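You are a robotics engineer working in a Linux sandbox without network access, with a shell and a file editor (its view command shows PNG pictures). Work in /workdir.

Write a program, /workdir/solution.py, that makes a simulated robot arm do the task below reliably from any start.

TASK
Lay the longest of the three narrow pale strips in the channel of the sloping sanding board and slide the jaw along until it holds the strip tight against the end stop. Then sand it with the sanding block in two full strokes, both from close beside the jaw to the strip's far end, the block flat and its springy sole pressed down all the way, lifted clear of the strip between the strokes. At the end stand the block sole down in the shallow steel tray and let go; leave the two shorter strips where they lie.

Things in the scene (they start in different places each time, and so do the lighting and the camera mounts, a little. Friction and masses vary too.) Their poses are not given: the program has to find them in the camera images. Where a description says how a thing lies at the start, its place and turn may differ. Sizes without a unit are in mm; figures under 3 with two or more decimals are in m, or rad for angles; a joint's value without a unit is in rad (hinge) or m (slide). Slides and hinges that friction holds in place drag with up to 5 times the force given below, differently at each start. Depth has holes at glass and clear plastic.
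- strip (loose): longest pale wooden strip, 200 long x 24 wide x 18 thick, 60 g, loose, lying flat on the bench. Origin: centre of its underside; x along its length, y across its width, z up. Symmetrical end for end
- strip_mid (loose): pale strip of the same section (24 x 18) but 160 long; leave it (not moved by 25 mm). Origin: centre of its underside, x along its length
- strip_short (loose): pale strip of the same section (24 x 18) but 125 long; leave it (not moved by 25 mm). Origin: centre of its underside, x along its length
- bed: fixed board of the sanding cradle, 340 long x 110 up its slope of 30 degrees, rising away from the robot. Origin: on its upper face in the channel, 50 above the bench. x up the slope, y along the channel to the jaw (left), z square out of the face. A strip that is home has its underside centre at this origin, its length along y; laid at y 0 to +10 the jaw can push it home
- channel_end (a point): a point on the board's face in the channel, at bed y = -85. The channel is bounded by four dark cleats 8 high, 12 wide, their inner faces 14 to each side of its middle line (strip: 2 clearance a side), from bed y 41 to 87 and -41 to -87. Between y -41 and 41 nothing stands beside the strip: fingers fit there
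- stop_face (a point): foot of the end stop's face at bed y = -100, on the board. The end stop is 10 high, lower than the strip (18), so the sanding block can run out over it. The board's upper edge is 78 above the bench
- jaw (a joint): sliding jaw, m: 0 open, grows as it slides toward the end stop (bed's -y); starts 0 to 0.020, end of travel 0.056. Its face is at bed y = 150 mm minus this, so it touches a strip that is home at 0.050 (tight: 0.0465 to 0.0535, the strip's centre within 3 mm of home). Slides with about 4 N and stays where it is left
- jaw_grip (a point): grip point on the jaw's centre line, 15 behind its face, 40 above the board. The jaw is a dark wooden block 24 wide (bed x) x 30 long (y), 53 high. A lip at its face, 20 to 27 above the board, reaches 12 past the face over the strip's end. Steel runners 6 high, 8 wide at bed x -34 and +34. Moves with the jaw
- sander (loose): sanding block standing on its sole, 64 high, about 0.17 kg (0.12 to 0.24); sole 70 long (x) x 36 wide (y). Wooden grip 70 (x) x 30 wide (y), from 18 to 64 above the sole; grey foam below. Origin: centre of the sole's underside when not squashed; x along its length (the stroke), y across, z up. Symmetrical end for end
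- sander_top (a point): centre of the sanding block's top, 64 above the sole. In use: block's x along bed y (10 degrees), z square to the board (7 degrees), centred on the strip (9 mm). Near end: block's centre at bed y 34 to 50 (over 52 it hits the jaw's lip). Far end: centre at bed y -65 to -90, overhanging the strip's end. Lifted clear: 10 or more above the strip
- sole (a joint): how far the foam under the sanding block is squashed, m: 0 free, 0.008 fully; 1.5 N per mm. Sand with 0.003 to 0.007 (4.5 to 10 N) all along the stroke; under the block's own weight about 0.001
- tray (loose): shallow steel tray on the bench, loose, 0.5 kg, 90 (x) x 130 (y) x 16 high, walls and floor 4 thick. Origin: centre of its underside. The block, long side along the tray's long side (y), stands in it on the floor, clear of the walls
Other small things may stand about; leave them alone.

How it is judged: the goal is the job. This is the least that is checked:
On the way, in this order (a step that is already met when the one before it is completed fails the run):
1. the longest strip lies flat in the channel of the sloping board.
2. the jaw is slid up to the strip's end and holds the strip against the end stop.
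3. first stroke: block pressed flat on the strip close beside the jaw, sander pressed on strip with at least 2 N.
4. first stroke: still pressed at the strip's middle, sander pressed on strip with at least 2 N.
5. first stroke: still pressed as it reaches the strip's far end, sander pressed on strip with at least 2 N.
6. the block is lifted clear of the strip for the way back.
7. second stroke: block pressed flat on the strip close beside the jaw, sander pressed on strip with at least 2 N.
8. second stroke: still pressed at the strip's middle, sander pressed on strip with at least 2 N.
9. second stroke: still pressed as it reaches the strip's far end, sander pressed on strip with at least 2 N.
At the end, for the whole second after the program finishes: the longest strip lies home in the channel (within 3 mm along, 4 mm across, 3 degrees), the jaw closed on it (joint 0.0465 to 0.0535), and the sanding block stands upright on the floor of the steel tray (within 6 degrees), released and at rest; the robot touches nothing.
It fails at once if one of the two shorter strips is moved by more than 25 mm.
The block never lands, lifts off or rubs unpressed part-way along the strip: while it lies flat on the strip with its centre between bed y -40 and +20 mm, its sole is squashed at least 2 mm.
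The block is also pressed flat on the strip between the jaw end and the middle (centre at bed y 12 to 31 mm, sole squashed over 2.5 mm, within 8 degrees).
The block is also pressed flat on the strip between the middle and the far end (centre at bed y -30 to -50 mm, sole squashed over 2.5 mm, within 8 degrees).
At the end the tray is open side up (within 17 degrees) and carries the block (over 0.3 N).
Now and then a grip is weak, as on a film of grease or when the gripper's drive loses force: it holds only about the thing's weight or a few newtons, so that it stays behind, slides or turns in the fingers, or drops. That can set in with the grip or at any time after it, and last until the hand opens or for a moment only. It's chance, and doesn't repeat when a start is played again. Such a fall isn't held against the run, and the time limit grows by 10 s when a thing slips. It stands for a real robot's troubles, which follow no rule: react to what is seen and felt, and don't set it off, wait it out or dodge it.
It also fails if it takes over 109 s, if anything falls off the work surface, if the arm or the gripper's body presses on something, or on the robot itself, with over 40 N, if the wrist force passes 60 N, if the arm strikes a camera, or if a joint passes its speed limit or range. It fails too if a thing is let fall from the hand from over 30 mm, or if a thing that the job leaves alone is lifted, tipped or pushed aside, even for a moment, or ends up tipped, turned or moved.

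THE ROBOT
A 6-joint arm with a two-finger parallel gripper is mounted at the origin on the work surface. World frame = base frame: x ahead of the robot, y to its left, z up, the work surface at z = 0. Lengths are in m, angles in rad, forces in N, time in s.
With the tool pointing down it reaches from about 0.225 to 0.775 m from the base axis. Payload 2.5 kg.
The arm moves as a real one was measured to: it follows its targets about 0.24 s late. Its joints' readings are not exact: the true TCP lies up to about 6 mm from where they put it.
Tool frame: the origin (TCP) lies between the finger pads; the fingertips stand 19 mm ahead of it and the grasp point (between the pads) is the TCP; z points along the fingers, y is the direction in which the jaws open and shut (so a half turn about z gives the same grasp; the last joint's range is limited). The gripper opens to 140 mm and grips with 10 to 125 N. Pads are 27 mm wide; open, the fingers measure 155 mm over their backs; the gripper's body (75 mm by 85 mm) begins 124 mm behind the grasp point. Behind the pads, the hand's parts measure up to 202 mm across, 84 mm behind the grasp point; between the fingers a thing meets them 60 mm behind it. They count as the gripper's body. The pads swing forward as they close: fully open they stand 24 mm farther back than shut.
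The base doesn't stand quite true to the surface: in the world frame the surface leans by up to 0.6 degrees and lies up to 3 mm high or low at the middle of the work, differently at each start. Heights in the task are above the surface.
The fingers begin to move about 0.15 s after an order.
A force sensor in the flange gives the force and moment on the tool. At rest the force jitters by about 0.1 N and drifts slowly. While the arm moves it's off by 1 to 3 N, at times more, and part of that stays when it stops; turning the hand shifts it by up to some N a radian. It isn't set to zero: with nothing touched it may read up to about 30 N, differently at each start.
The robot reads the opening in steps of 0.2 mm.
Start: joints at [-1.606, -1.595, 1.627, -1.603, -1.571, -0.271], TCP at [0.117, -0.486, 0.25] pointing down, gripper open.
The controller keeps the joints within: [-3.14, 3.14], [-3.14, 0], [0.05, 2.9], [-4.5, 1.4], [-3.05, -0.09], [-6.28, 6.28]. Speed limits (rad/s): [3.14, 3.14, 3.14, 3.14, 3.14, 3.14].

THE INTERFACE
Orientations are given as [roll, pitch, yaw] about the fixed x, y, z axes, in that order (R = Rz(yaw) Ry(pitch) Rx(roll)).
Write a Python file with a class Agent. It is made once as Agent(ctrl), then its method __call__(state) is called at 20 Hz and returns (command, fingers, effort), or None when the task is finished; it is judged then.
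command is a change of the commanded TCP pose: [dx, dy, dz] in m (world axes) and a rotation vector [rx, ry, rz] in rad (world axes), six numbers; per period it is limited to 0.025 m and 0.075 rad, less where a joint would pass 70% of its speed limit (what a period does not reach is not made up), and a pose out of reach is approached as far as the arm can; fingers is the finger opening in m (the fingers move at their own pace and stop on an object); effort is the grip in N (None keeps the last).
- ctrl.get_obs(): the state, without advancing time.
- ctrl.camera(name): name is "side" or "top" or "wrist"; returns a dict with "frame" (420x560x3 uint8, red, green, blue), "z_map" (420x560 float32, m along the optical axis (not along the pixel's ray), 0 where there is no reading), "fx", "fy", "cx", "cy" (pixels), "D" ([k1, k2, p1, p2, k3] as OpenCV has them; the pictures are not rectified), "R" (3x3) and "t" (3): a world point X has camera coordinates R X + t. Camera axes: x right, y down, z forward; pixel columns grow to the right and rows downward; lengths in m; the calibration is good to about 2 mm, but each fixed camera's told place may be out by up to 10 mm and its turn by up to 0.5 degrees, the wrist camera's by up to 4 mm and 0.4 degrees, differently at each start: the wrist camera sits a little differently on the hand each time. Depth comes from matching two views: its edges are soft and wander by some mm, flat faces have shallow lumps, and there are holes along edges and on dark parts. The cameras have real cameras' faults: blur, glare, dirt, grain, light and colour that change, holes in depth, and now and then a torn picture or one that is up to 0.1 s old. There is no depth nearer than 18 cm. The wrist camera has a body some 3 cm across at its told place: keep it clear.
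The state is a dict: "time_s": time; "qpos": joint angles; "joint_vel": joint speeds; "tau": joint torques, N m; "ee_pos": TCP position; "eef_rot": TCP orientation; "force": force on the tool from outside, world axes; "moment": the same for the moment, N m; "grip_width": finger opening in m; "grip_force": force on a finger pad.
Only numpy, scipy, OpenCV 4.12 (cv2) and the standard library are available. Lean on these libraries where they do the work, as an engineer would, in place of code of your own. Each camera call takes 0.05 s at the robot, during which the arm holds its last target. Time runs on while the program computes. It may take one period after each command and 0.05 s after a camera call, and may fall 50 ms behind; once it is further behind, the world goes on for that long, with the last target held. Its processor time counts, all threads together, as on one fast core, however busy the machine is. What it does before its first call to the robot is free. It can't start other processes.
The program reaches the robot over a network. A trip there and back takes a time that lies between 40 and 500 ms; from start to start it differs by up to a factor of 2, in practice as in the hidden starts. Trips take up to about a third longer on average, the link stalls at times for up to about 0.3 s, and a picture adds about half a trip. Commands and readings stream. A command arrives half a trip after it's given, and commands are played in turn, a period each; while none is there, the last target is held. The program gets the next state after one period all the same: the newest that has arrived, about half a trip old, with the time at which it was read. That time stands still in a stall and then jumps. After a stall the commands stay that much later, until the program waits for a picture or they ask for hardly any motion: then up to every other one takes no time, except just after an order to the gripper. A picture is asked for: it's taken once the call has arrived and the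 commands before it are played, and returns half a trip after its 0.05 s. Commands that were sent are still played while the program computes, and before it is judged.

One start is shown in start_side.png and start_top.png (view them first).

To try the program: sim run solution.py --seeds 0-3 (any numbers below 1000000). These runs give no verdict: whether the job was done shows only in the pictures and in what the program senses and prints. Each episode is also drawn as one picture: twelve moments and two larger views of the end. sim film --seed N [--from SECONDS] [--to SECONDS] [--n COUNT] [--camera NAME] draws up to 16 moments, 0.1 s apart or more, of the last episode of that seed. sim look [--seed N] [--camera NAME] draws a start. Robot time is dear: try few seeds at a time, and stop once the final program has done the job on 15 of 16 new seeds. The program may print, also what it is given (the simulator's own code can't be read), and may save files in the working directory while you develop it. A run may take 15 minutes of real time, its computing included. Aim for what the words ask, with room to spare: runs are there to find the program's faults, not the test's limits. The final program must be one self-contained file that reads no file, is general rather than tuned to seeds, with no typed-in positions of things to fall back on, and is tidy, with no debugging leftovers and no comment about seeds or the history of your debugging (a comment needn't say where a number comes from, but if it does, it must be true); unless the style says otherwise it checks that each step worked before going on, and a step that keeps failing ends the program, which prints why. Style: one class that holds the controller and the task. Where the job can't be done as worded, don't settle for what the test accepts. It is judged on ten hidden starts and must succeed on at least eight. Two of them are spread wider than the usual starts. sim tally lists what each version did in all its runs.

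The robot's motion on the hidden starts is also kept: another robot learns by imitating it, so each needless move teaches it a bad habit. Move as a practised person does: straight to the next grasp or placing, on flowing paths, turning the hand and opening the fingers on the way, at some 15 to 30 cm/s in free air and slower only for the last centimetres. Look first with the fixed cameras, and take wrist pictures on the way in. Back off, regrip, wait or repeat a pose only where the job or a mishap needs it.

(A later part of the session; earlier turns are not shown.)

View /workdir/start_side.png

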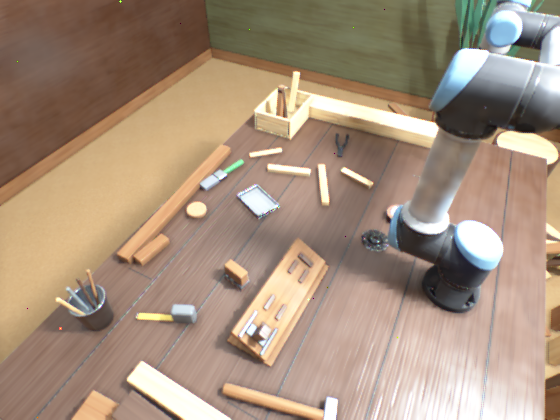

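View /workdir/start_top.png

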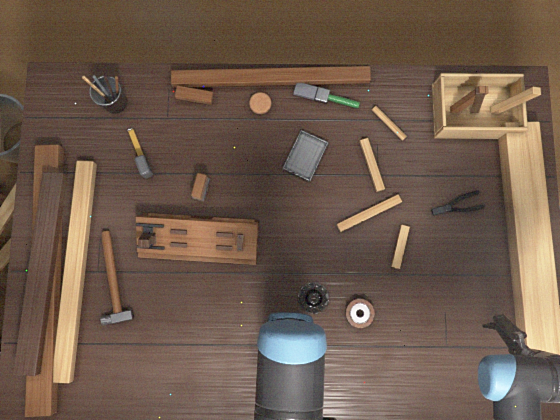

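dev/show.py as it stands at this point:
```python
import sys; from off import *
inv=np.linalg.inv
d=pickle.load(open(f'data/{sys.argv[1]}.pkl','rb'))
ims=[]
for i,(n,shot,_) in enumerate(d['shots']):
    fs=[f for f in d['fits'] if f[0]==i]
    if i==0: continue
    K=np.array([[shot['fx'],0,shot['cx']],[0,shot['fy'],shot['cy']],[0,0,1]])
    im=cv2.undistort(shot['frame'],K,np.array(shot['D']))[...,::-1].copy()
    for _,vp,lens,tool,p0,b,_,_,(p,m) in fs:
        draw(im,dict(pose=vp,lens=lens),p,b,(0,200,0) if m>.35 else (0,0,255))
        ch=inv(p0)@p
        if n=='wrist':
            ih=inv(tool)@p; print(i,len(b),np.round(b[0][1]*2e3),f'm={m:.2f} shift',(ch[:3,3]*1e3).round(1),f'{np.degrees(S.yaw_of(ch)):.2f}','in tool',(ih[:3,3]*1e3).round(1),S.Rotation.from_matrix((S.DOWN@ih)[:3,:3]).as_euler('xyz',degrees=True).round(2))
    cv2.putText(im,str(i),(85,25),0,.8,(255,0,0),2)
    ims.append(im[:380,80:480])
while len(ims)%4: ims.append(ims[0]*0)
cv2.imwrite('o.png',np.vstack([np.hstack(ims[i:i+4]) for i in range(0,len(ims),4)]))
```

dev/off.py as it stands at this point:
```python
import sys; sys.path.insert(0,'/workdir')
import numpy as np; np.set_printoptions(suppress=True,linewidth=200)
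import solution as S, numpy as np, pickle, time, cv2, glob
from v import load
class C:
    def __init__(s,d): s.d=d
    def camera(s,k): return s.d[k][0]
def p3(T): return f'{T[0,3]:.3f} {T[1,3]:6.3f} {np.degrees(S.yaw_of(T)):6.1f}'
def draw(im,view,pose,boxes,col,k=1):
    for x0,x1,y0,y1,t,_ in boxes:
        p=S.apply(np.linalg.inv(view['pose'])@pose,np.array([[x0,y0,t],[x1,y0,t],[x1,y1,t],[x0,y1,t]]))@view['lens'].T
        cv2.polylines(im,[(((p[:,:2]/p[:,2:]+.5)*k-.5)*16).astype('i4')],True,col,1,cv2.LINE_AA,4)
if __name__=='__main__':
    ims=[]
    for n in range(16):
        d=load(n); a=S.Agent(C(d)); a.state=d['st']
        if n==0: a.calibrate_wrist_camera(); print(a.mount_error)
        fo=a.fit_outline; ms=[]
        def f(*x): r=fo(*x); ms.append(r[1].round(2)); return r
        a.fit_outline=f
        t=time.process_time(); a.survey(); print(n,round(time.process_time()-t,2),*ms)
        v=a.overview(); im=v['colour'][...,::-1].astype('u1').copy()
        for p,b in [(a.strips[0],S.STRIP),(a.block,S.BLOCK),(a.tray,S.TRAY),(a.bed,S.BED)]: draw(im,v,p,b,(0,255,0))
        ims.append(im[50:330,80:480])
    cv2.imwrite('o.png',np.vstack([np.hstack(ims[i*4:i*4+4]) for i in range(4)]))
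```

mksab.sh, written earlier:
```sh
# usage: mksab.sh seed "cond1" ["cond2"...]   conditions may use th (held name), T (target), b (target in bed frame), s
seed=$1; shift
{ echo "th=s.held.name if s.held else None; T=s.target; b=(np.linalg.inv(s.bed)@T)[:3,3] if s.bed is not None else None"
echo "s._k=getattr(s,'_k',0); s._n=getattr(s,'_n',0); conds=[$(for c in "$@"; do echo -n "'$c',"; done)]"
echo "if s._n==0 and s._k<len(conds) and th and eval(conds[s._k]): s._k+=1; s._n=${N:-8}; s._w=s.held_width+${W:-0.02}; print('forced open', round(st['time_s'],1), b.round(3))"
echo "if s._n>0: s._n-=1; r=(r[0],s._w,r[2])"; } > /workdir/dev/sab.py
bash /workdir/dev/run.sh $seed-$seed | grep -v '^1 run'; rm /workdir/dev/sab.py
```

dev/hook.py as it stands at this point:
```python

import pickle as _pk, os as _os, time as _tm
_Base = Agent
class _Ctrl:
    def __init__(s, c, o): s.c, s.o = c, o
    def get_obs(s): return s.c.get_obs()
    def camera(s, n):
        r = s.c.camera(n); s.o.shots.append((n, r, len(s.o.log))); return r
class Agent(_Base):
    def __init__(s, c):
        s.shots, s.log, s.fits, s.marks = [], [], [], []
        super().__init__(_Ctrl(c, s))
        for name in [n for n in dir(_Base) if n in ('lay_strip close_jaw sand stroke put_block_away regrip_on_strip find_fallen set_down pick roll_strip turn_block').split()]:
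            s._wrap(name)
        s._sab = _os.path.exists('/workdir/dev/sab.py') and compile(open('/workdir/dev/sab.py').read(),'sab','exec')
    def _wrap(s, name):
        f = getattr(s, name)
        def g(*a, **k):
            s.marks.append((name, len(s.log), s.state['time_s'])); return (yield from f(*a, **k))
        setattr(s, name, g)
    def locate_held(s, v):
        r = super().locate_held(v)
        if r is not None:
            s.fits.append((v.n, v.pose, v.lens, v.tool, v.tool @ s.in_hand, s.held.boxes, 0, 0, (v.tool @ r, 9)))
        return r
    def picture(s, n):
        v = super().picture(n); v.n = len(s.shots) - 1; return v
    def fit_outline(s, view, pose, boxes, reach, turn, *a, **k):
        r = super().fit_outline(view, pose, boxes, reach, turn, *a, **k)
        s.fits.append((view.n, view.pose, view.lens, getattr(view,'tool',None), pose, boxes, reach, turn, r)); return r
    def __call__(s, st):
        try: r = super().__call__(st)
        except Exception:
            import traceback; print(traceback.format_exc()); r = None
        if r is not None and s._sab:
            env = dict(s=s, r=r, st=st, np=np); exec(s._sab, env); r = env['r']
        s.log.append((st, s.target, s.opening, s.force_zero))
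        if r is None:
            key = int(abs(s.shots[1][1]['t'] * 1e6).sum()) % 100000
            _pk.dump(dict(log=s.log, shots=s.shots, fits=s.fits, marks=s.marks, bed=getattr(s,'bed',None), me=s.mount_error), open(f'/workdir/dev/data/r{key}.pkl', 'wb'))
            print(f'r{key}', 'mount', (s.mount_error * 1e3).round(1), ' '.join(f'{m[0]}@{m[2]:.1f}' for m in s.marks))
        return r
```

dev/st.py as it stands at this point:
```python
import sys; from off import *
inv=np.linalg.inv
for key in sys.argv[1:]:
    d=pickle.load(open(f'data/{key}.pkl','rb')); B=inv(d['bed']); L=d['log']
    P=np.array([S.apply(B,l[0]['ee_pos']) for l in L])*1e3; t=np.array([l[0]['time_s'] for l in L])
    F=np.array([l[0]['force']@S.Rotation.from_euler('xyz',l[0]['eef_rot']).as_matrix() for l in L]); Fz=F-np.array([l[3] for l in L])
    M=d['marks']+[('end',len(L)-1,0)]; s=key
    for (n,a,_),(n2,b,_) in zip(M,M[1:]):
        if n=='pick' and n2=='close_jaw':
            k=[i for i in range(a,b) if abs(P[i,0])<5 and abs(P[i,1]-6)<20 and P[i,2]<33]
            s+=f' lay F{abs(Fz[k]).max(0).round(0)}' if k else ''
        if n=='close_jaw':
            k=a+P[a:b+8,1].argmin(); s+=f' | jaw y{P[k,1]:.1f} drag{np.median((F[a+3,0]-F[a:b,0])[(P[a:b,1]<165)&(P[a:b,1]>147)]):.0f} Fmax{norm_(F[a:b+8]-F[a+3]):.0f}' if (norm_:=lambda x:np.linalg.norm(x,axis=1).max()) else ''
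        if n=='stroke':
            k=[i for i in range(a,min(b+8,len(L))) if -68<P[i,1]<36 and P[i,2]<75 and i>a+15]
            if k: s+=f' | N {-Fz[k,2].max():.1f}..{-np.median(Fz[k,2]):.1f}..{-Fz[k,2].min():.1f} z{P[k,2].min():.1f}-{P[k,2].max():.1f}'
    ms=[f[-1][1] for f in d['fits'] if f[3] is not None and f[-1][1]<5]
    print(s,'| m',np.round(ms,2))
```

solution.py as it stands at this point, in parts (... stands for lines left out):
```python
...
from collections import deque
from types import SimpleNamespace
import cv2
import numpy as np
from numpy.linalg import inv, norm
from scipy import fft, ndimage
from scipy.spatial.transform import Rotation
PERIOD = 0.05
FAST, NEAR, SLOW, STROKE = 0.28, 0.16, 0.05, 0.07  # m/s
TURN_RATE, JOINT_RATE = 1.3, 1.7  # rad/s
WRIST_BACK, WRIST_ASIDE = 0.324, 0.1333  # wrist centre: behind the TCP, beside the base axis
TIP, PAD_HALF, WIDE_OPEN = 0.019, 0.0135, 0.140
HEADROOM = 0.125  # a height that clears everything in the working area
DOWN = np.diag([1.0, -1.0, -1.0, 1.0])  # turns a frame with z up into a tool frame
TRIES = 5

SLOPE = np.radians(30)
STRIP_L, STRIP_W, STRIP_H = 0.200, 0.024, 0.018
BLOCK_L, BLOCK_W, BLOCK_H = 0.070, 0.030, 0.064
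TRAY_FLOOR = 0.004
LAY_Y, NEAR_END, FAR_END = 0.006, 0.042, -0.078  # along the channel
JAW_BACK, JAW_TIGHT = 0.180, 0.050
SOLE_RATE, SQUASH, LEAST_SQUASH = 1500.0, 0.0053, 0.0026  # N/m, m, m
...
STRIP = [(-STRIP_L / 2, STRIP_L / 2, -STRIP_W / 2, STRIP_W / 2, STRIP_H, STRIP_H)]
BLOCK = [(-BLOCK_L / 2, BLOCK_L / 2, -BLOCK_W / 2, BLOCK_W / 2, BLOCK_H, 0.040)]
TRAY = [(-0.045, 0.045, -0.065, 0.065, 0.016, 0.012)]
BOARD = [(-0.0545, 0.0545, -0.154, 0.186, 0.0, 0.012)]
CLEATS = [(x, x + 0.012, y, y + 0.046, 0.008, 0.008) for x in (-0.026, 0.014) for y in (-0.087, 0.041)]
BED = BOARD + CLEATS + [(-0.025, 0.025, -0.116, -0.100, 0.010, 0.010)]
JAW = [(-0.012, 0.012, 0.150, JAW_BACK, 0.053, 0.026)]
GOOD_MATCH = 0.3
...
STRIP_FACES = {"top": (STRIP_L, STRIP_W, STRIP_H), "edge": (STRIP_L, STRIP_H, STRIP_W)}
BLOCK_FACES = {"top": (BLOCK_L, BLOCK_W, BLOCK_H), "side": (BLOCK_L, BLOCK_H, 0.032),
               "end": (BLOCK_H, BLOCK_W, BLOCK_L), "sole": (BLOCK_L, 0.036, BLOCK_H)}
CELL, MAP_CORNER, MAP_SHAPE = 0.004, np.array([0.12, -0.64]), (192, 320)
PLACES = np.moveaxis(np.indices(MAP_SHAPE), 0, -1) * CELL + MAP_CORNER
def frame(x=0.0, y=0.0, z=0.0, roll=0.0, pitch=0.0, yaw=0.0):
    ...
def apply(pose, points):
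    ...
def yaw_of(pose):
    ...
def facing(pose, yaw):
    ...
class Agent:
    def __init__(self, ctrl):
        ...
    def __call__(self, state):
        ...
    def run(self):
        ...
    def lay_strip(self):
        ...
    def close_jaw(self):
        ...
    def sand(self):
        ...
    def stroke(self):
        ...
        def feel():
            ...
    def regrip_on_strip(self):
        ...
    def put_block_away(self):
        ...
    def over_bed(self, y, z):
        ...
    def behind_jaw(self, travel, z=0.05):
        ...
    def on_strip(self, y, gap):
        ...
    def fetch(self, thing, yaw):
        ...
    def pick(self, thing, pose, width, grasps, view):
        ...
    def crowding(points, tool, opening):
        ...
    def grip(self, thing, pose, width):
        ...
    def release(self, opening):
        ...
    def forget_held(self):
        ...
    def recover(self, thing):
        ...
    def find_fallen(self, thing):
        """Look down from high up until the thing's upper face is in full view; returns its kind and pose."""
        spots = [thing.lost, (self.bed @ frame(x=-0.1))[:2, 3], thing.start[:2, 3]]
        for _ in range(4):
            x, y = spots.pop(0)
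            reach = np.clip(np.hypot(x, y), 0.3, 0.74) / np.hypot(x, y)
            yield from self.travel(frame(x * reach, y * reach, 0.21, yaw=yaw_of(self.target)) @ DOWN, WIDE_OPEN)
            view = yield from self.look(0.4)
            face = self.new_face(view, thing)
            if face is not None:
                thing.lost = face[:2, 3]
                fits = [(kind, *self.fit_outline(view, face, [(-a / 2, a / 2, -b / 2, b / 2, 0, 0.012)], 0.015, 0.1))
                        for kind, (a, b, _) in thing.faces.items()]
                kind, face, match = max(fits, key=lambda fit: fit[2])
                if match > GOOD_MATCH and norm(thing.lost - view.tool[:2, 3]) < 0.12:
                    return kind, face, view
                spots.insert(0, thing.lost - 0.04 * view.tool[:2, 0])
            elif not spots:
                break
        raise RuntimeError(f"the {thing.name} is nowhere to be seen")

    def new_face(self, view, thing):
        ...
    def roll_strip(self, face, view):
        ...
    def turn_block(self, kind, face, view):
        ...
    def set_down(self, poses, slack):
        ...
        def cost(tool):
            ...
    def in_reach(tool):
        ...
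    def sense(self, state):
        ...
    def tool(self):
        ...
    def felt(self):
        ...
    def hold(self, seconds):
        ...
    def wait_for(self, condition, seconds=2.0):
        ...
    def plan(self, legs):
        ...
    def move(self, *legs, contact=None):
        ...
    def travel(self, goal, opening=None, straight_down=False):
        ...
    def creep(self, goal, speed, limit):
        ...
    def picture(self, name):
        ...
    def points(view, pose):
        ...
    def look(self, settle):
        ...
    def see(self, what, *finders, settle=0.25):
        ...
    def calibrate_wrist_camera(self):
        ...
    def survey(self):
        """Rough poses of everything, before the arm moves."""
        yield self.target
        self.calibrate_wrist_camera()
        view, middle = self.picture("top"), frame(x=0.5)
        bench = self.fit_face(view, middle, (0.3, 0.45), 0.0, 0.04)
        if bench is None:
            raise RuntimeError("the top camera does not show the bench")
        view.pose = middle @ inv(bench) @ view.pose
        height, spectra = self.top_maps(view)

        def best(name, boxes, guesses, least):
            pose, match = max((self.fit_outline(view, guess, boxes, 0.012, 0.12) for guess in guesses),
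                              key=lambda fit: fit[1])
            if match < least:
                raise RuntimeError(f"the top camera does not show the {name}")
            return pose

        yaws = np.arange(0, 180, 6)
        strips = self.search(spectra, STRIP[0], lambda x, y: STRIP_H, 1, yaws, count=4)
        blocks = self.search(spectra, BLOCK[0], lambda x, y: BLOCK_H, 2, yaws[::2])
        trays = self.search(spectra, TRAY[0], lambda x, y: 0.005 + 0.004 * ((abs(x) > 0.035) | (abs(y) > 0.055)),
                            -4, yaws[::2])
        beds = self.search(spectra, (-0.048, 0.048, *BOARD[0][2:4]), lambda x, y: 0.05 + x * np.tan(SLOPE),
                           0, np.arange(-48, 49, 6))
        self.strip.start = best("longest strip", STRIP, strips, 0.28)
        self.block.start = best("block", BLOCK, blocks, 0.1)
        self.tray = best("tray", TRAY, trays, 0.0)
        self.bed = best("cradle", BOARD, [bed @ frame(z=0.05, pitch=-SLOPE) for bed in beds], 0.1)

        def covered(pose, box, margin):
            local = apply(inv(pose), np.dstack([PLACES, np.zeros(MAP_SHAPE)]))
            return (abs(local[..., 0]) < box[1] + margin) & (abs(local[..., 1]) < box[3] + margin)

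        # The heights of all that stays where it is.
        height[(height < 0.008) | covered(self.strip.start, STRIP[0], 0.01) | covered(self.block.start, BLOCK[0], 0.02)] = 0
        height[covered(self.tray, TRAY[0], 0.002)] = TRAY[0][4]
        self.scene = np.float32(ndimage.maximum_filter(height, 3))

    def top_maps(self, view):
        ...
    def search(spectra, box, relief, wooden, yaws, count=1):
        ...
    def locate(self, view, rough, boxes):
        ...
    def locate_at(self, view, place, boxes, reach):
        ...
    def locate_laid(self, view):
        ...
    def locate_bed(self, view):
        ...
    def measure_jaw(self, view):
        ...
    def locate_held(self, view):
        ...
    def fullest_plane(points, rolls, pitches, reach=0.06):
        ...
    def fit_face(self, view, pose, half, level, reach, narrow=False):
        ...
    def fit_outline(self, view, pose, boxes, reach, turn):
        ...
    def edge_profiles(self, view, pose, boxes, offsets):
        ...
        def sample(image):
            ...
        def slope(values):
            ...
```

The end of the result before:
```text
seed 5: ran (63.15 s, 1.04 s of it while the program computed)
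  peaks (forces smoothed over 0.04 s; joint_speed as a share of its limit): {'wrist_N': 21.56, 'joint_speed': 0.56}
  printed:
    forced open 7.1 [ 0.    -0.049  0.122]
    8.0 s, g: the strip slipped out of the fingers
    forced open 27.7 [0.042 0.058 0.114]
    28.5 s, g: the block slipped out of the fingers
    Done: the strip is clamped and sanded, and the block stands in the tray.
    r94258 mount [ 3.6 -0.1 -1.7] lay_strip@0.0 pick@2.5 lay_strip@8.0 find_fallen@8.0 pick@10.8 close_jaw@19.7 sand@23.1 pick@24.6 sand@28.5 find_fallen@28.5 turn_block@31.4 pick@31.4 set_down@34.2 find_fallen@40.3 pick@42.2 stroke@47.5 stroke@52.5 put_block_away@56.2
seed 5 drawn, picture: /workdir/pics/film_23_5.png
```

```bash
cd /workdir/dev; sed -i 's/        setattr(s, name, g)/        g.__name__ = name; setattr(s, name, g)/' hook.py; python3 show.py r94258; python3 st.py r94258; cd ..; sim film --seed 5 --from 27 --to 41 --n 16 --camera side
```

View /workdir/dev/o.png

```text
2 1 200.0 m=0.73 shift [5.  2.2 0. ] 0.64 in tool [  6.3  -9.  148.7] [ 0.02 -0.11  1.24]
3 6 109.0 m=0.55 shift [-0.6  5.2 -0. ] 0.83 in tool [ -4.7 -39.6 156.3] [  0.42 -30.03  90.07]
3 1 200.0 m=0.88 shift [-0.3  0.5  0. ] 0.00 in tool [ 56.6 111.7 189.1] [   0.53   -0.25 -168.79]
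3 1 200.0 m=0.02 shift [-0.3  3.1  0. ] 0.00 in tool [ 57.1 114.3 189.1] [   0.53   -0.25 -168.79]
4 6 109.0 m=0.78 shift [-0.8  6.1 -0. ] 0.89 in tool [ -21.5 -148.8  157. ] [  0.41 -30.43  90.13]
4 1 200.0 m=0.98 shift [-0.2 -0.2  0. ] 0.11 in tool [ 40.    2.  190.7] [  -0.36   -0.22 -168.92]
4 1 200.0 m=0.01 shift [-0.2  3.   0. ] 0.11 in tool [ 40.6   5.1 190.7] [  -0.36   -0.22 -168.92]
5 1 200.0 m=0.96 shift [1.7 0.1 0. ] -0.30 in tool [-0.7 -0.1 23.9] [ 0.   -0.05 -0.3 ]
5 1 200.0 m=9.00 shift [-0.7  0.1 -0.9] -0.30 in tool [-0.7 -0.1 23.9] [ 0.   -0.05 -0.3 ]
5 6 109.0 m=0.67 shift [-0.8  5.6  0. ] 0.76 in tool [ 0.3  0.5 76.1] [-0.98 -0.5  90.74]
6 1 200.0 m=0.60 shift [-1.1 -1.1  0. ] -0.00 in tool [190.8   1.4  87.9] [ 0.02 -0.01 -0.01]
6 1 24.0 m=0.69 shift [ 0.9 21.6  0. ] -0.00 in tool [201.4  -0.6  87.9] [-0.01 -0.02 89.99]
7 1 70.0 m=0.61 shift [-6.2 -3.4  0. ] 2.12 in tool [ -5.3   2.  137.9] [-0.2   0.42  2.01]
8 6 109.0 m=0.51 shift [ 0.8 -1.   0. ] 0.06 in tool [ 44.2 -52.1 156. ] [  0.54 -30.07  89.89]
8 1 70.0 m=-0.00 shift [ -2.1 -17.1   0. ] 2.33 in tool [-27.8 119.8 176.1] [   4.83   -0.34 -143.96]
8 1 70.0 m=0.91 shift [-0.8 -0.1  0. ] 0.85 in tool [-19.5 134.6 174.7] [   4.84   -0.21 -145.44]
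8 1 64.0 m=-0.04 shift [ -6.6 -17.2  -0. ] 2.33 in tool [-24.2 117.2 176.1] [   4.83   -0.34 -143.96]
8 1 70.0 m=0.00 shift [ 0.5 14.2  0. ] 1.17 in tool [-12.6 147.2 173.4] [   4.84   -0.24 -145.12]
9 6 109.0 m=0.72 shift [1.  2.1 0. ] 0.06 in tool [ 100.7 -185.8  156.3] [  0.61 -30.57  89.89]
9 1 70.0 m=0.00 shift [ -0.9 -15.6  -0. ] 0.95 in tool [ 28.5 -12.2 176.8] [   4.44   -0.15 -143.66]
9 1 70.0 m=0.89 shift [-0.6  0.6  0. ] -0.42 in tool [ 37.6   1.2 175.6] [   4.44   -0.04 -145.03]
9 1 64.0 m=0.01 shift [  0.9 -15.6   0. ] 1.59 in tool [ 27.  -11.1 176.8] [   4.43   -0.2  -143.02]
9 1 70.0 m=-0.02 shift [-0.5 14.1  0. ] 0.21 in tool [ 45.3  12.2 174.5] [   4.44   -0.09 -144.4 ]
10 6 109.0 m=0.08 shift [10.8 -0.6  0. ] -0.06 in tool [ 39.4 144.  150.7] [  0.18 -29.99  66.03]
10 1 70.0 m=0.80 shift [-0.2 -1.1  0. ] 0.11 in tool [ -7.8  -1.2 142.5] [ 0.91 -0.69 91.34]
10 1 70.0 m=0.00 shift [ 1.5 16.3  0. ] -8.06 in tool [-25.2  -2.5 142.2] [ 1.   -0.56 83.17]
10 1 64.0 m=0.21 shift [-1.6 -0.9 -0. ] 0.53 in tool [ -7.9   0.2 142.5] [ 0.91 -0.7  91.76]
10 1 70.0 m=0.64 shift [-0.2 -4.4  0. ] -0.85 in tool [ -4.5  -1.3 142.5] [ 0.92 -0.68 90.38]
11 1 70.0 m=9.00 shift [-0.6  0.  -0.9] -0.00 in tool [-0.6  0.  48.9] [ 0.   -0.19 -0.  ]
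12 1 70.0 m=9.00 shift [-0.1 -0.   0. ] 0.00 in tool [-0.7 -0.  48.9] [ 0.   -0.26  0.  ]
13 1 70.0 m=9.00 shift [ 0.   0.  -0.1] 0.00 in tool [-0.7  0.  49. ] [ 0.   -0.18 -0.  ]
13 1 90.0 m=0.98 shift [-2.2 -0.6  0. ] 1.49 in tool [ -0.6  -3.  117.2] [  0.11   0.28 -88.53]
14 1 70.0 m=0.75 shift [2.8 0.2 0. ] -0.32 in tool [  2.1   0.1 125.7] [-0.06 -0.18 -0.32]
r94258 lay F[1. 2. 1.] | jaw y142.5 drag13 Fmax22 | N 6.0..7.2..8.4 z61.7-61.8 | N 5.6..6.4..7.4 z61.6-61.8 | m [ 0.73  0.55  0.88  0.02  0.78  0.98  0.01  0.96  0.67  0.6   0.69  0.61  0.51 -0.    0.91 -0.04  0.    0.72  0.    0.89  0.01 -0.02  0.08  0.8   0.    0.21  0.64  0.98  0.75]
picture: /workdir/pics/part_0_5.png
```

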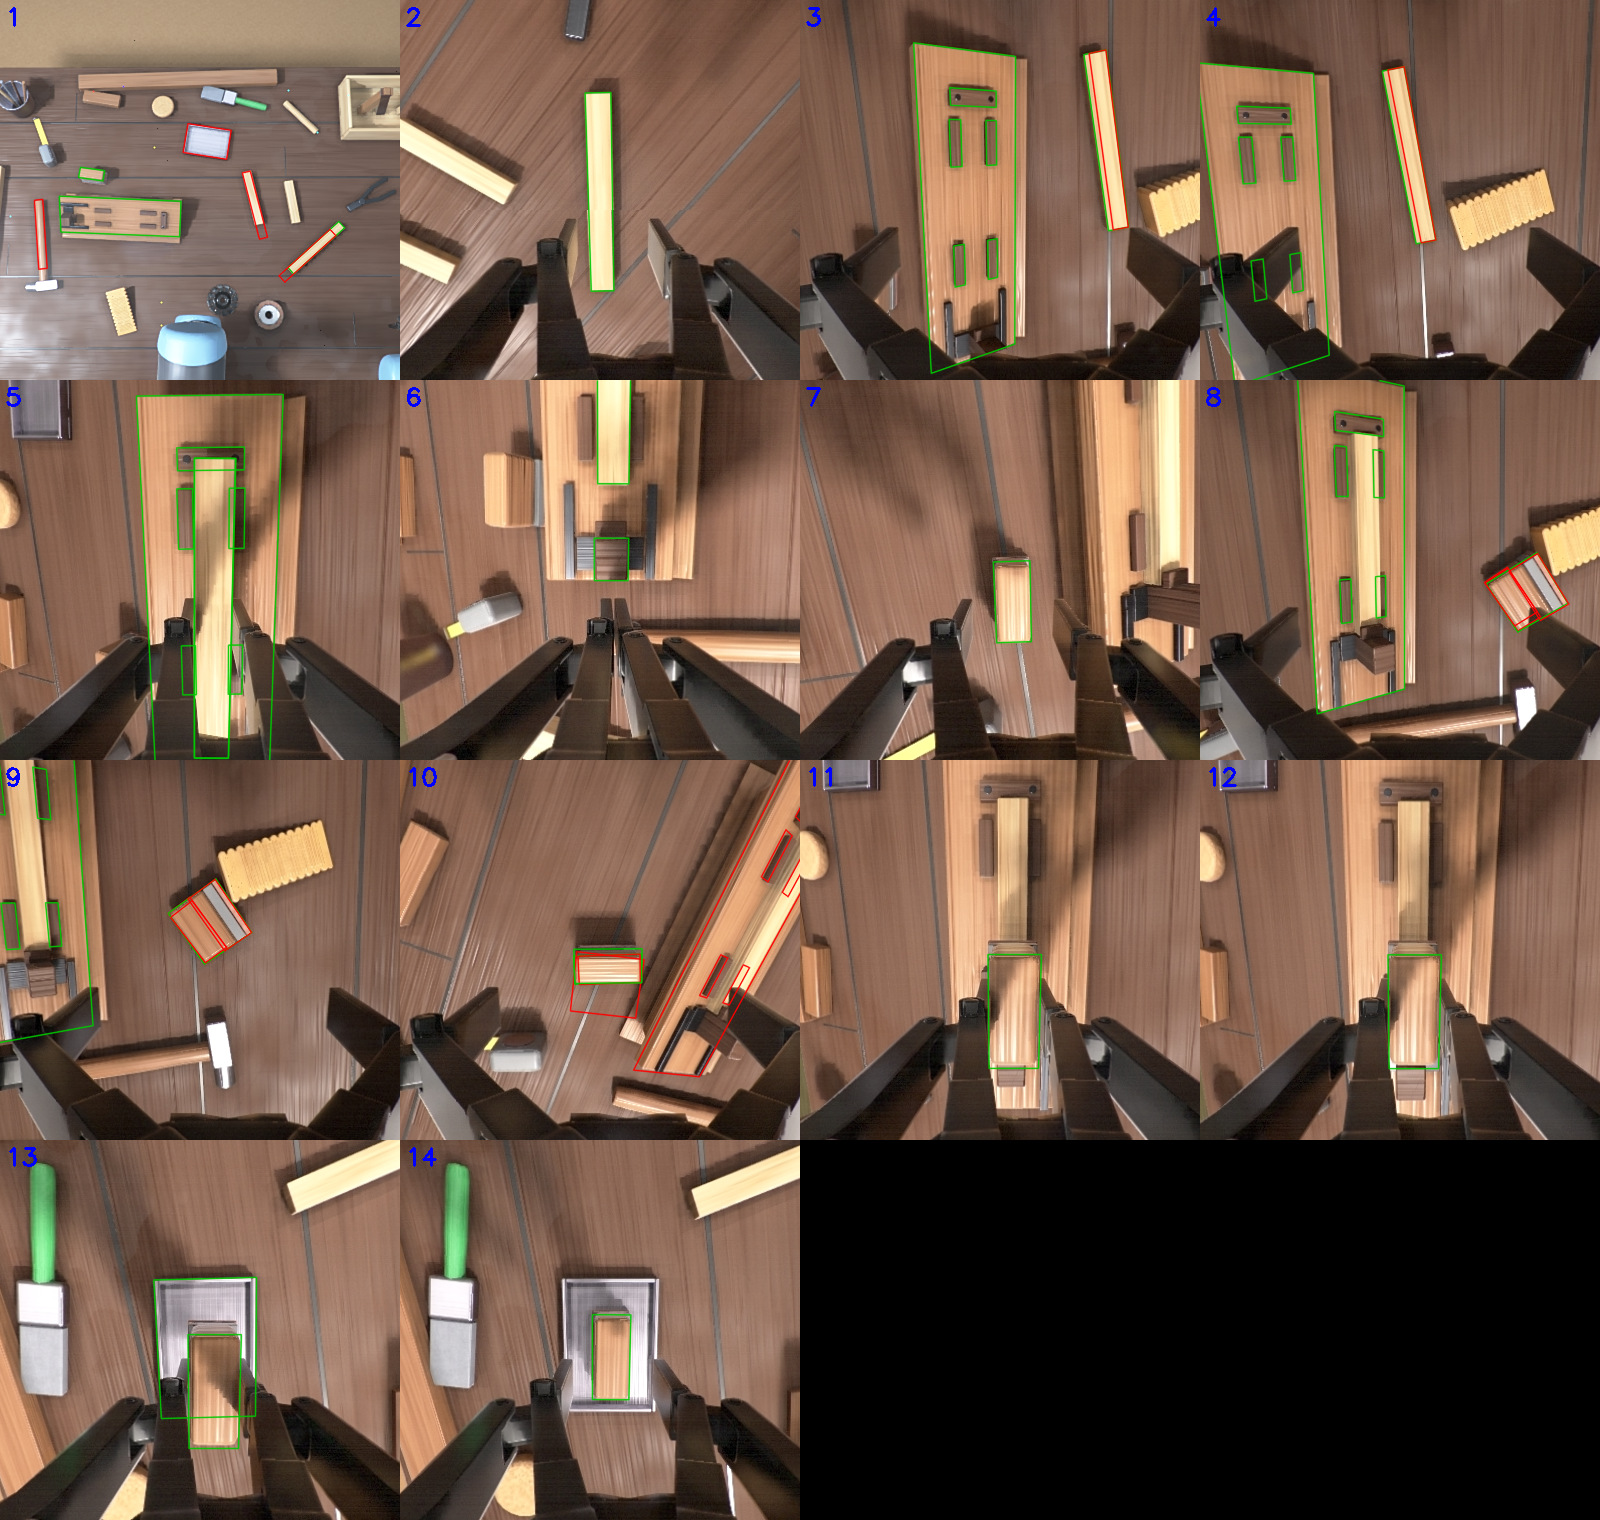

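```bash
cd /workdir; python3 - <<'E'
s=open('solution.py').read()
def rep(a,b):
    global s
    assert a in s,a
    s=s.replace(a,b)
rep('''        self.bed = best("cradle", BOARD, [bed @ frame(z=0.05, pitch=-SLOPE) for bed in beds], 0.1)
''','''        board = self.fit_face(view, beds[0] @ frame(z=BED_HEIGHT, pitch=-SLOPE), (0.04, 0.14), 0.0, 0.015)
        if board is None:
            raise RuntimeError("the top camera does not show the cradle")
        self.bed = best("cradle", BOARD, [board], 0.1)
''')
rep("lambda x, y: 0.05 + x","lambda x, y: BED_HEIGHT + x")
rep("SLOPE = np.radians(30)","SLOPE, BED_HEIGHT = np.radians(30), 0.050")
rep('''                kind, face, match = max(fits, key=lambda fit: fit[2])
''','''                kind, face, match = max(fits, key=lambda fit: fit[2] - 0.2 * (fit[0] == "sole"))
''')
rep('''        self.bed = best("cradle", BOARD, [board], 0.1)
''','''        board = best("cradle", BOARD, [board], 0.1)
        self.bed = frame(*board[:3, 3], pitch=-SLOPE, yaw=yaw_of(board))
''')
open('solution.py','w').write(s)
E
cd dev; cat > lat.py <<'E'
import sys; from off import *
inv=np.linalg.inv
for key in sys.argv[1:]:
    d=pickle.load(open(f'data/{key}.pkl','rb')); s=key
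    js=[f for f in d['fits'] if f[5][0][4]==.053]
    if not js: continue
    f=js[0]; n,shot,_=d['shots'][f[0]]
    a=S.Agent(C({n:[shot]})); v=a.picture(n); v.pose=f[1]
    p,m=a.fit_outline(v,d['bed'],[c for c in S.CLEATS if c[2]>0]+S.BOARD,.004,.01)
    e=inv(d['bed'])@p; q=S.apply(e,np.array([0,.087,0]))-[0,.087,0]
    s+=f' near cleats off by {(q[:2]*1e3).round(1)} yaw {np.degrees(S.yaw_of(e)):.2f}'
    st=[g for g in d['fits'] if g[0]==f[0] and g[5][0][1]==.1][0][-1][0]
    s+=f' strip in channel {(S.apply(inv(p)@st,np.array([-.087,0,0]))[0]*1e3):.1f}'
    # rough bed from the top, after the strip correction
    a=S.Agent(C({'top':[d['shots'][1][1]],'wrist':[d['shots'][0][1]]})); a.state=d['log'][0][0]; a.target=np.eye(4); list(a.survey())
    w=[g for g in d['fits'] if g[0]==2][0][-1][0]
    r=S.frame(*(w-a.strip.start)[:3,3])@a.bed; e=inv(d['bed'])@r
    print(s,'| rough bed err',(e[:3,3]*1e3).round(1),np.degrees(S.yaw_of(e)).round(1))
E
python3 lat.py r92828 r74374 r979 r97937 r18019 r94258
bash mksab.sh 6 'th=="strip"' 'th=="block"' 'th=="block" and s.strokes==1 and b[1]<-0.07 and b[2]>0.067'; W=0.001 N=6 bash mksab.sh 7 'th=="block" and abs(b[1]-0.0)<0.01 and b[2]<0.068'
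```

```text
r92828 near cleats off by [ 2.3 -0.9] yaw -0.19 strip in channel -2.2 | rough bed err [ 3.4 -5.6 -3.1] -1.0
r74374 near cleats off by [ 2.4 -0. ] yaw -0.19 strip in channel -2.2 | rough bed err [ 0.9 -6.6 -0.1] -0.7
r979 near cleats off by [2.3 0.3] yaw -0.20 strip in channel -2.4 | rough bed err [ 3.7 -2.6 -0.3] -0.6
r97937 near cleats off by [2.6 0.3] yaw -0.19 strip in channel -2.2 | rough bed err [ 6.1 -3.   0.3] -1.3
r18019 near cleats off by [2.4 0.2] yaw -0.12 strip in channel -2.2 | rough bed err [ 4.6 -4.4 -1. ] -1.5
r94258 near cleats off by [1.  0.2] yaw -0.06 strip in channel -2.1 | rough bed err [ 3.1 -6.1 -5.4] -0.3
seed 6: ran (48.24 s, 2.89 s of it while the program computed)
  peaks (forces smoothed over 0.04 s; joint_speed as a share of its limit): {'wrist_N': 24.92, 'joint_speed': 0.53}
  printed:
    forced open 5.7 [ 0.191 -0.317 -0.142]
    6.6 s, lay_strip: the strip slipped out of the fingers
    forced open 25.5 [ 0.209  0.097 -0.125]
    26.4 s, sand: the block slipped out of the fingers
    31.5 s, sand: the block is nowhere to be seen
    36.5 s, sand: the block is nowhere to be seen
    41.4 s, sand: the block is nowhere to be seen
    46.4 s, sand: the block is nowhere to be seen
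    Giving up: sand failed 5 times.
    r97723 mount [ 0.5  0.3 -5.7] lay_strip@0.0 pick@3.6 lay_strip@6.6 find_fallen@6.6 pick@7.6 close_jaw@18.3 sand@21.8 pick@23.7 sand@26.4 find_fallen@26.4 sand@31.5 find_fallen@31.5 sand@36.5 find_fallen@36.5 sand@41.4 find_fallen@41.4
seed 6 drawn, picture: /workdir/pics/film_24_6.png
seed 7: ran (45.85 s, 0.33 s of it while the program computed)
  peaks (forces smoothed over 0.04 s; joint_speed as a share of its limit): {'wrist_N': 24.96, 'joint_speed': 0.52}
  printed:
    forced open 26.0 [0.    0.007 0.063]
    30.1 s, sand: the block gave way in the fingers
    Done: the strip is clamped and sanded, and the block stands in the tray.
    r83700 mount [ 0.8 -1.9 -3.8] lay_strip@0.0 pick@3.4 close_jaw@13.5 sand@17.1 pick@19.3 stroke@23.8 regrip_on_strip@27.5 sand@30.1 stroke@30.3 stroke@35.2 put_block_away@38.9
seed 7 drawn, picture: /workdir/pics/film_25_7.png
```

```bash
cd /workdir/dev; cat > lat2.py <<'E'
import sys; from off import *
inv=np.linalg.inv
for key in sys.argv[1:]:
    d=pickle.load(open(f'data/{key}.pkl','rb')); print(key)
    seen=set()
    for f in d['fits']:
        if f[3] is None or f[0] in seen: continue
        seen.add(f[0]); tb=(inv(d['bed'])@f[3])[:3,3]
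        if abs(tb[0])>.01: continue
        n,shot,li=d['shots'][f[0]]
        a=S.Agent(C({n:[shot]})); v=a.picture(n); v.pose=f[1]; a.bed=d['bed']
        p=a.locate_bed(v)
        if p is None: p=a.fit_outline(v,a.fit_face(v,a.bed,(.04,.18),0,.01),S.BED,.004,.01)[0]
        e=inv(d['bed'])@p
        print('  ',f[0],'tool',(tb*1e3).round(1),'bed',(e[:3,3]*1e3).round(1),S.Rotation.from_matrix(e[:3,:3]).as_euler('xyz',degrees=True).round(2),'target',((inv(d['bed'])@d['log'][li-1][1])[:3,3]*1e3).round(1))
E
python3 lat2.py r979 r97937 r18019 r94258 r83700; python3 show.py r97723 | tail -22
```

View /workdir/dev/o.png

```text
r979
   3 tool [ 1.6  4.7 81.8] bed [0. 0. 0.] [-0.01  0.06 -0.  ] target [ 1.6  4.9 81.5]
   4 tool [  0.2 197.9  87.9] bed [ 2.  -0.   0.3] [ 0.41 -0.27 -0.19] target [  0.  203.5  88. ]
   6 tool [  0.7  42.4 104.7] bed [0.2 0.4 0.2] [-0.04 -0.08 -0.  ] target [ -0.  42. 101.]
   7 tool [-0.2 26.3 93.3] bed [ 0.  -0.   0.2] [-0.01 -0.05  0.06] target [-0.  36.3 93.8]
r97937
   3 tool [ 5.3  4.3 83.1] bed [ 0.  0. -0.] [ 0.   -0.04  0.  ] target [ 5.3  4.7 82.4]
   4 tool [  0.2 198.8  87.9] bed [2.3 0.2 0.3] [ 0.23 -0.2  -0.19] target [  0.  203.5  88. ]
   6 tool [  0.1  41.8 102.9] bed [0.6 0.  0.2] [ 0.05 -0.05 -0.  ] target [  0.  42. 101.]
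   7 tool [-0.2 35.2 92.9] bed [0.4 0.2 0.3] [ 0.07 -0.06 -0.  ] target [ 0.  39.6 93.2]
r18019
   3 tool [ 2.7  2.5 82.2] bed [ 0. -0. -0.] [-0.    0.01 -0.  ] target [ 2.5  3.4 81.3]
   4 tool [  0.3 197.9  88. ] bed [ 2.3  0.2 -0.3] [ 0.22  0.08 -0.13] target [  0.  203.5  88. ]
   6 tool [  0.2  41.6 102.6] bed [0.8 0.4 0. ] [ 0.06  0.   -0.13] target [  0.  42. 101.]
   7 tool [-0.1 33.  93.2] bed [0.6 0.6 0.1] [ 0.05  0.01 -0.13] target [ 0.  37.9 93.4]
r94258
   5 tool [ 1.2 -1.1 76.1] bed [ 0.  0. -0.] [-0.02 -0.03 -0.  ] target [ 1.4 -0.9 75.6]
   6 tool [  0.3 198.   87.9] bed [0.8 0.2 0.2] [ 0.2   0.   -0.06] target [ -0.  203.5  88. ]
   11 tool [  0.2  42.2 102.7] bed [ 0.4 -0.4  0.2] [ 0.03 -0.07 -0.13] target [ -0.  42. 101.]
   12 tool [-0.1 36.5 91.6] bed [0.2 0.6 0.1] [ 0.   -0.05 -0.  ] target [ 0.  41.3 91.9]
r83700
   3 tool [ 3.9  1.6 86.3] bed [-0.  0. -0.] [-0.    0.02  0.  ] target [ 3.7  2.1 86. ]
   4 tool [  0.5 194.3  88. ] bed [ 1.3 -0.5 -1. ] [ 0.44 -0.04 -0.29] target [  0.  203.5  88. ]
   6 tool [  0.2  41.5 103.1] bed [ 0.6  0.6 -0. ] [ 0.07 -0.05 -0.13] target [ -0.  42. 101.]
   7 tool [ 0.  37.1 91.1] bed [ 0.2  0.  -0. ] [ 0.05 -0.02  0.  ] target [-0. 42. 91.]
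   8 tool [ 0.  33.2 91.5] bed [ 0.2  0.4 -0. ] [ 0.05 -0.03  0.  ] target [-0.  38.1 91.7]
19 1 64.0 m=-0.43 shift [17.9 16.2  0. ] -0.64 in tool [  66.6 -199.8  104.5] [ -1.03  -0.35 158.73]
19 1 70.0 m=-0.63 shift [ 8.  13.9  0. ] 4.77 in tool [  76.8 -198.4  104.5] [ -1.06  -0.25 164.14]
20 6 109.0 m=0.04 shift [ 8.9 -2.7 -0. ] 0.70 in tool [  7.7 294.9 150.5] [  3.2  -21.59  41.84]
20 1 70.0 m=-0.44 shift [13.7 17.9  0. ] 2.86 in tool [  37.2 -205.6  105.1] [  6.09  -2.55 161.75]
20 1 70.0 m=0.04 shift [14.5  0.9  0. ] 3.50 in tool [  42.5 -221.6  106.9] [  6.06  -2.62 162.38]
20 1 64.0 m=-0.29 shift [10.3 16.5  0. ] 2.23 in tool [  40.8 -205.7  105.4] [  6.12  -2.48 161.11]
20 1 70.0 m=-0.35 shift [13.6 15.   0. ] 4.99 in tool [  38.3 -208.2  105.4] [  5.99  -2.77 163.86]
21 6 109.0 m=-0.21 shift [16.7  5.8  0. ] -2.74 in tool [ 38.2 290.8 148.3] [  3.45 -31.11  37.92]
21 1 70.0 m=-0.36 shift [ 5.6 16.8  0. ] 2.86 in tool [  75.5 -196.8  105.1] [  2.77  -0.43 157.91]
21 1 70.0 m=-0.35 shift [-6.9  1.2  0. ] -5.09 in tool [  93.5 -205.7  105.9] [  2.8   -0.04 149.96]
21 1 64.0 m=-0.33 shift [14.1 16.7  0. ] 1.38 in tool [  67.9 -200.5  105. ] [  2.78  -0.36 156.43]
21 1 70.0 m=-0.58 shift [ 7.1 14.2  0. ] 4.46 in tool [  75.3 -199.8  105.2] [  2.75  -0.5  159.5 ]
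22 6 109.0 m=-0.21 shift [16.   5.9 -0. ] -3.31 in tool [ 37.8 291.  149. ] [  4.05 -31.06  37.25]
22 1 70.0 m=-0.42 shift [15.7 17.2  0. ] 2.65 in tool [  64.8 -201.3  104.7] [ -0.55  -0.18 156.85]
22 1 70.0 m=-0.28 shift [-7.7  5.6  0. ] -6.05 in tool [  90.9 -201.5  104.7] [ -0.52  -0.26 148.15]
22 1 64.0 m=-0.41 shift [12.7 17.   0. ] 2.23 in tool [  67.6 -200.1  104.7] [ -0.55  -0.19 156.43]
22 1 70.0 m=-0.30 shift [16.2 12.8  0. ] -3.18 in tool [  66.3 -205.4  104.7] [ -0.53  -0.24 151.02]
23 6 109.0 m=-0.22 shift [16.7  5.6  0. ] -2.93 in tool [ 39.2 291.  148.6] [  3.69 -31.13  37.7 ]
23 1 70.0 m=-0.36 shift [ 7.6 18.6  0. ] 5.09 in tool [  81.4 -193.8  104.7] [  0.06   0.24 171.07]
23 1 70.0 m=-0.42 shift [10.9  1.9 -0. ] 6.37 in tool [  82.2 -210.8  104.7] [  0.07   0.24 172.34]
23 1 64.0 m=0.15 shift [ 16.2 -13.3  -0. ] 3.18 in tool [  80.8 -226.9  104.8] [  0.05   0.24 169.16]
23 1 70.0 m=-0.32 shift [ 12.9 -15.6   0. ] 2.55 in tool [  84.6 -228.2  104.8] [  0.05   0.24 168.52]
```

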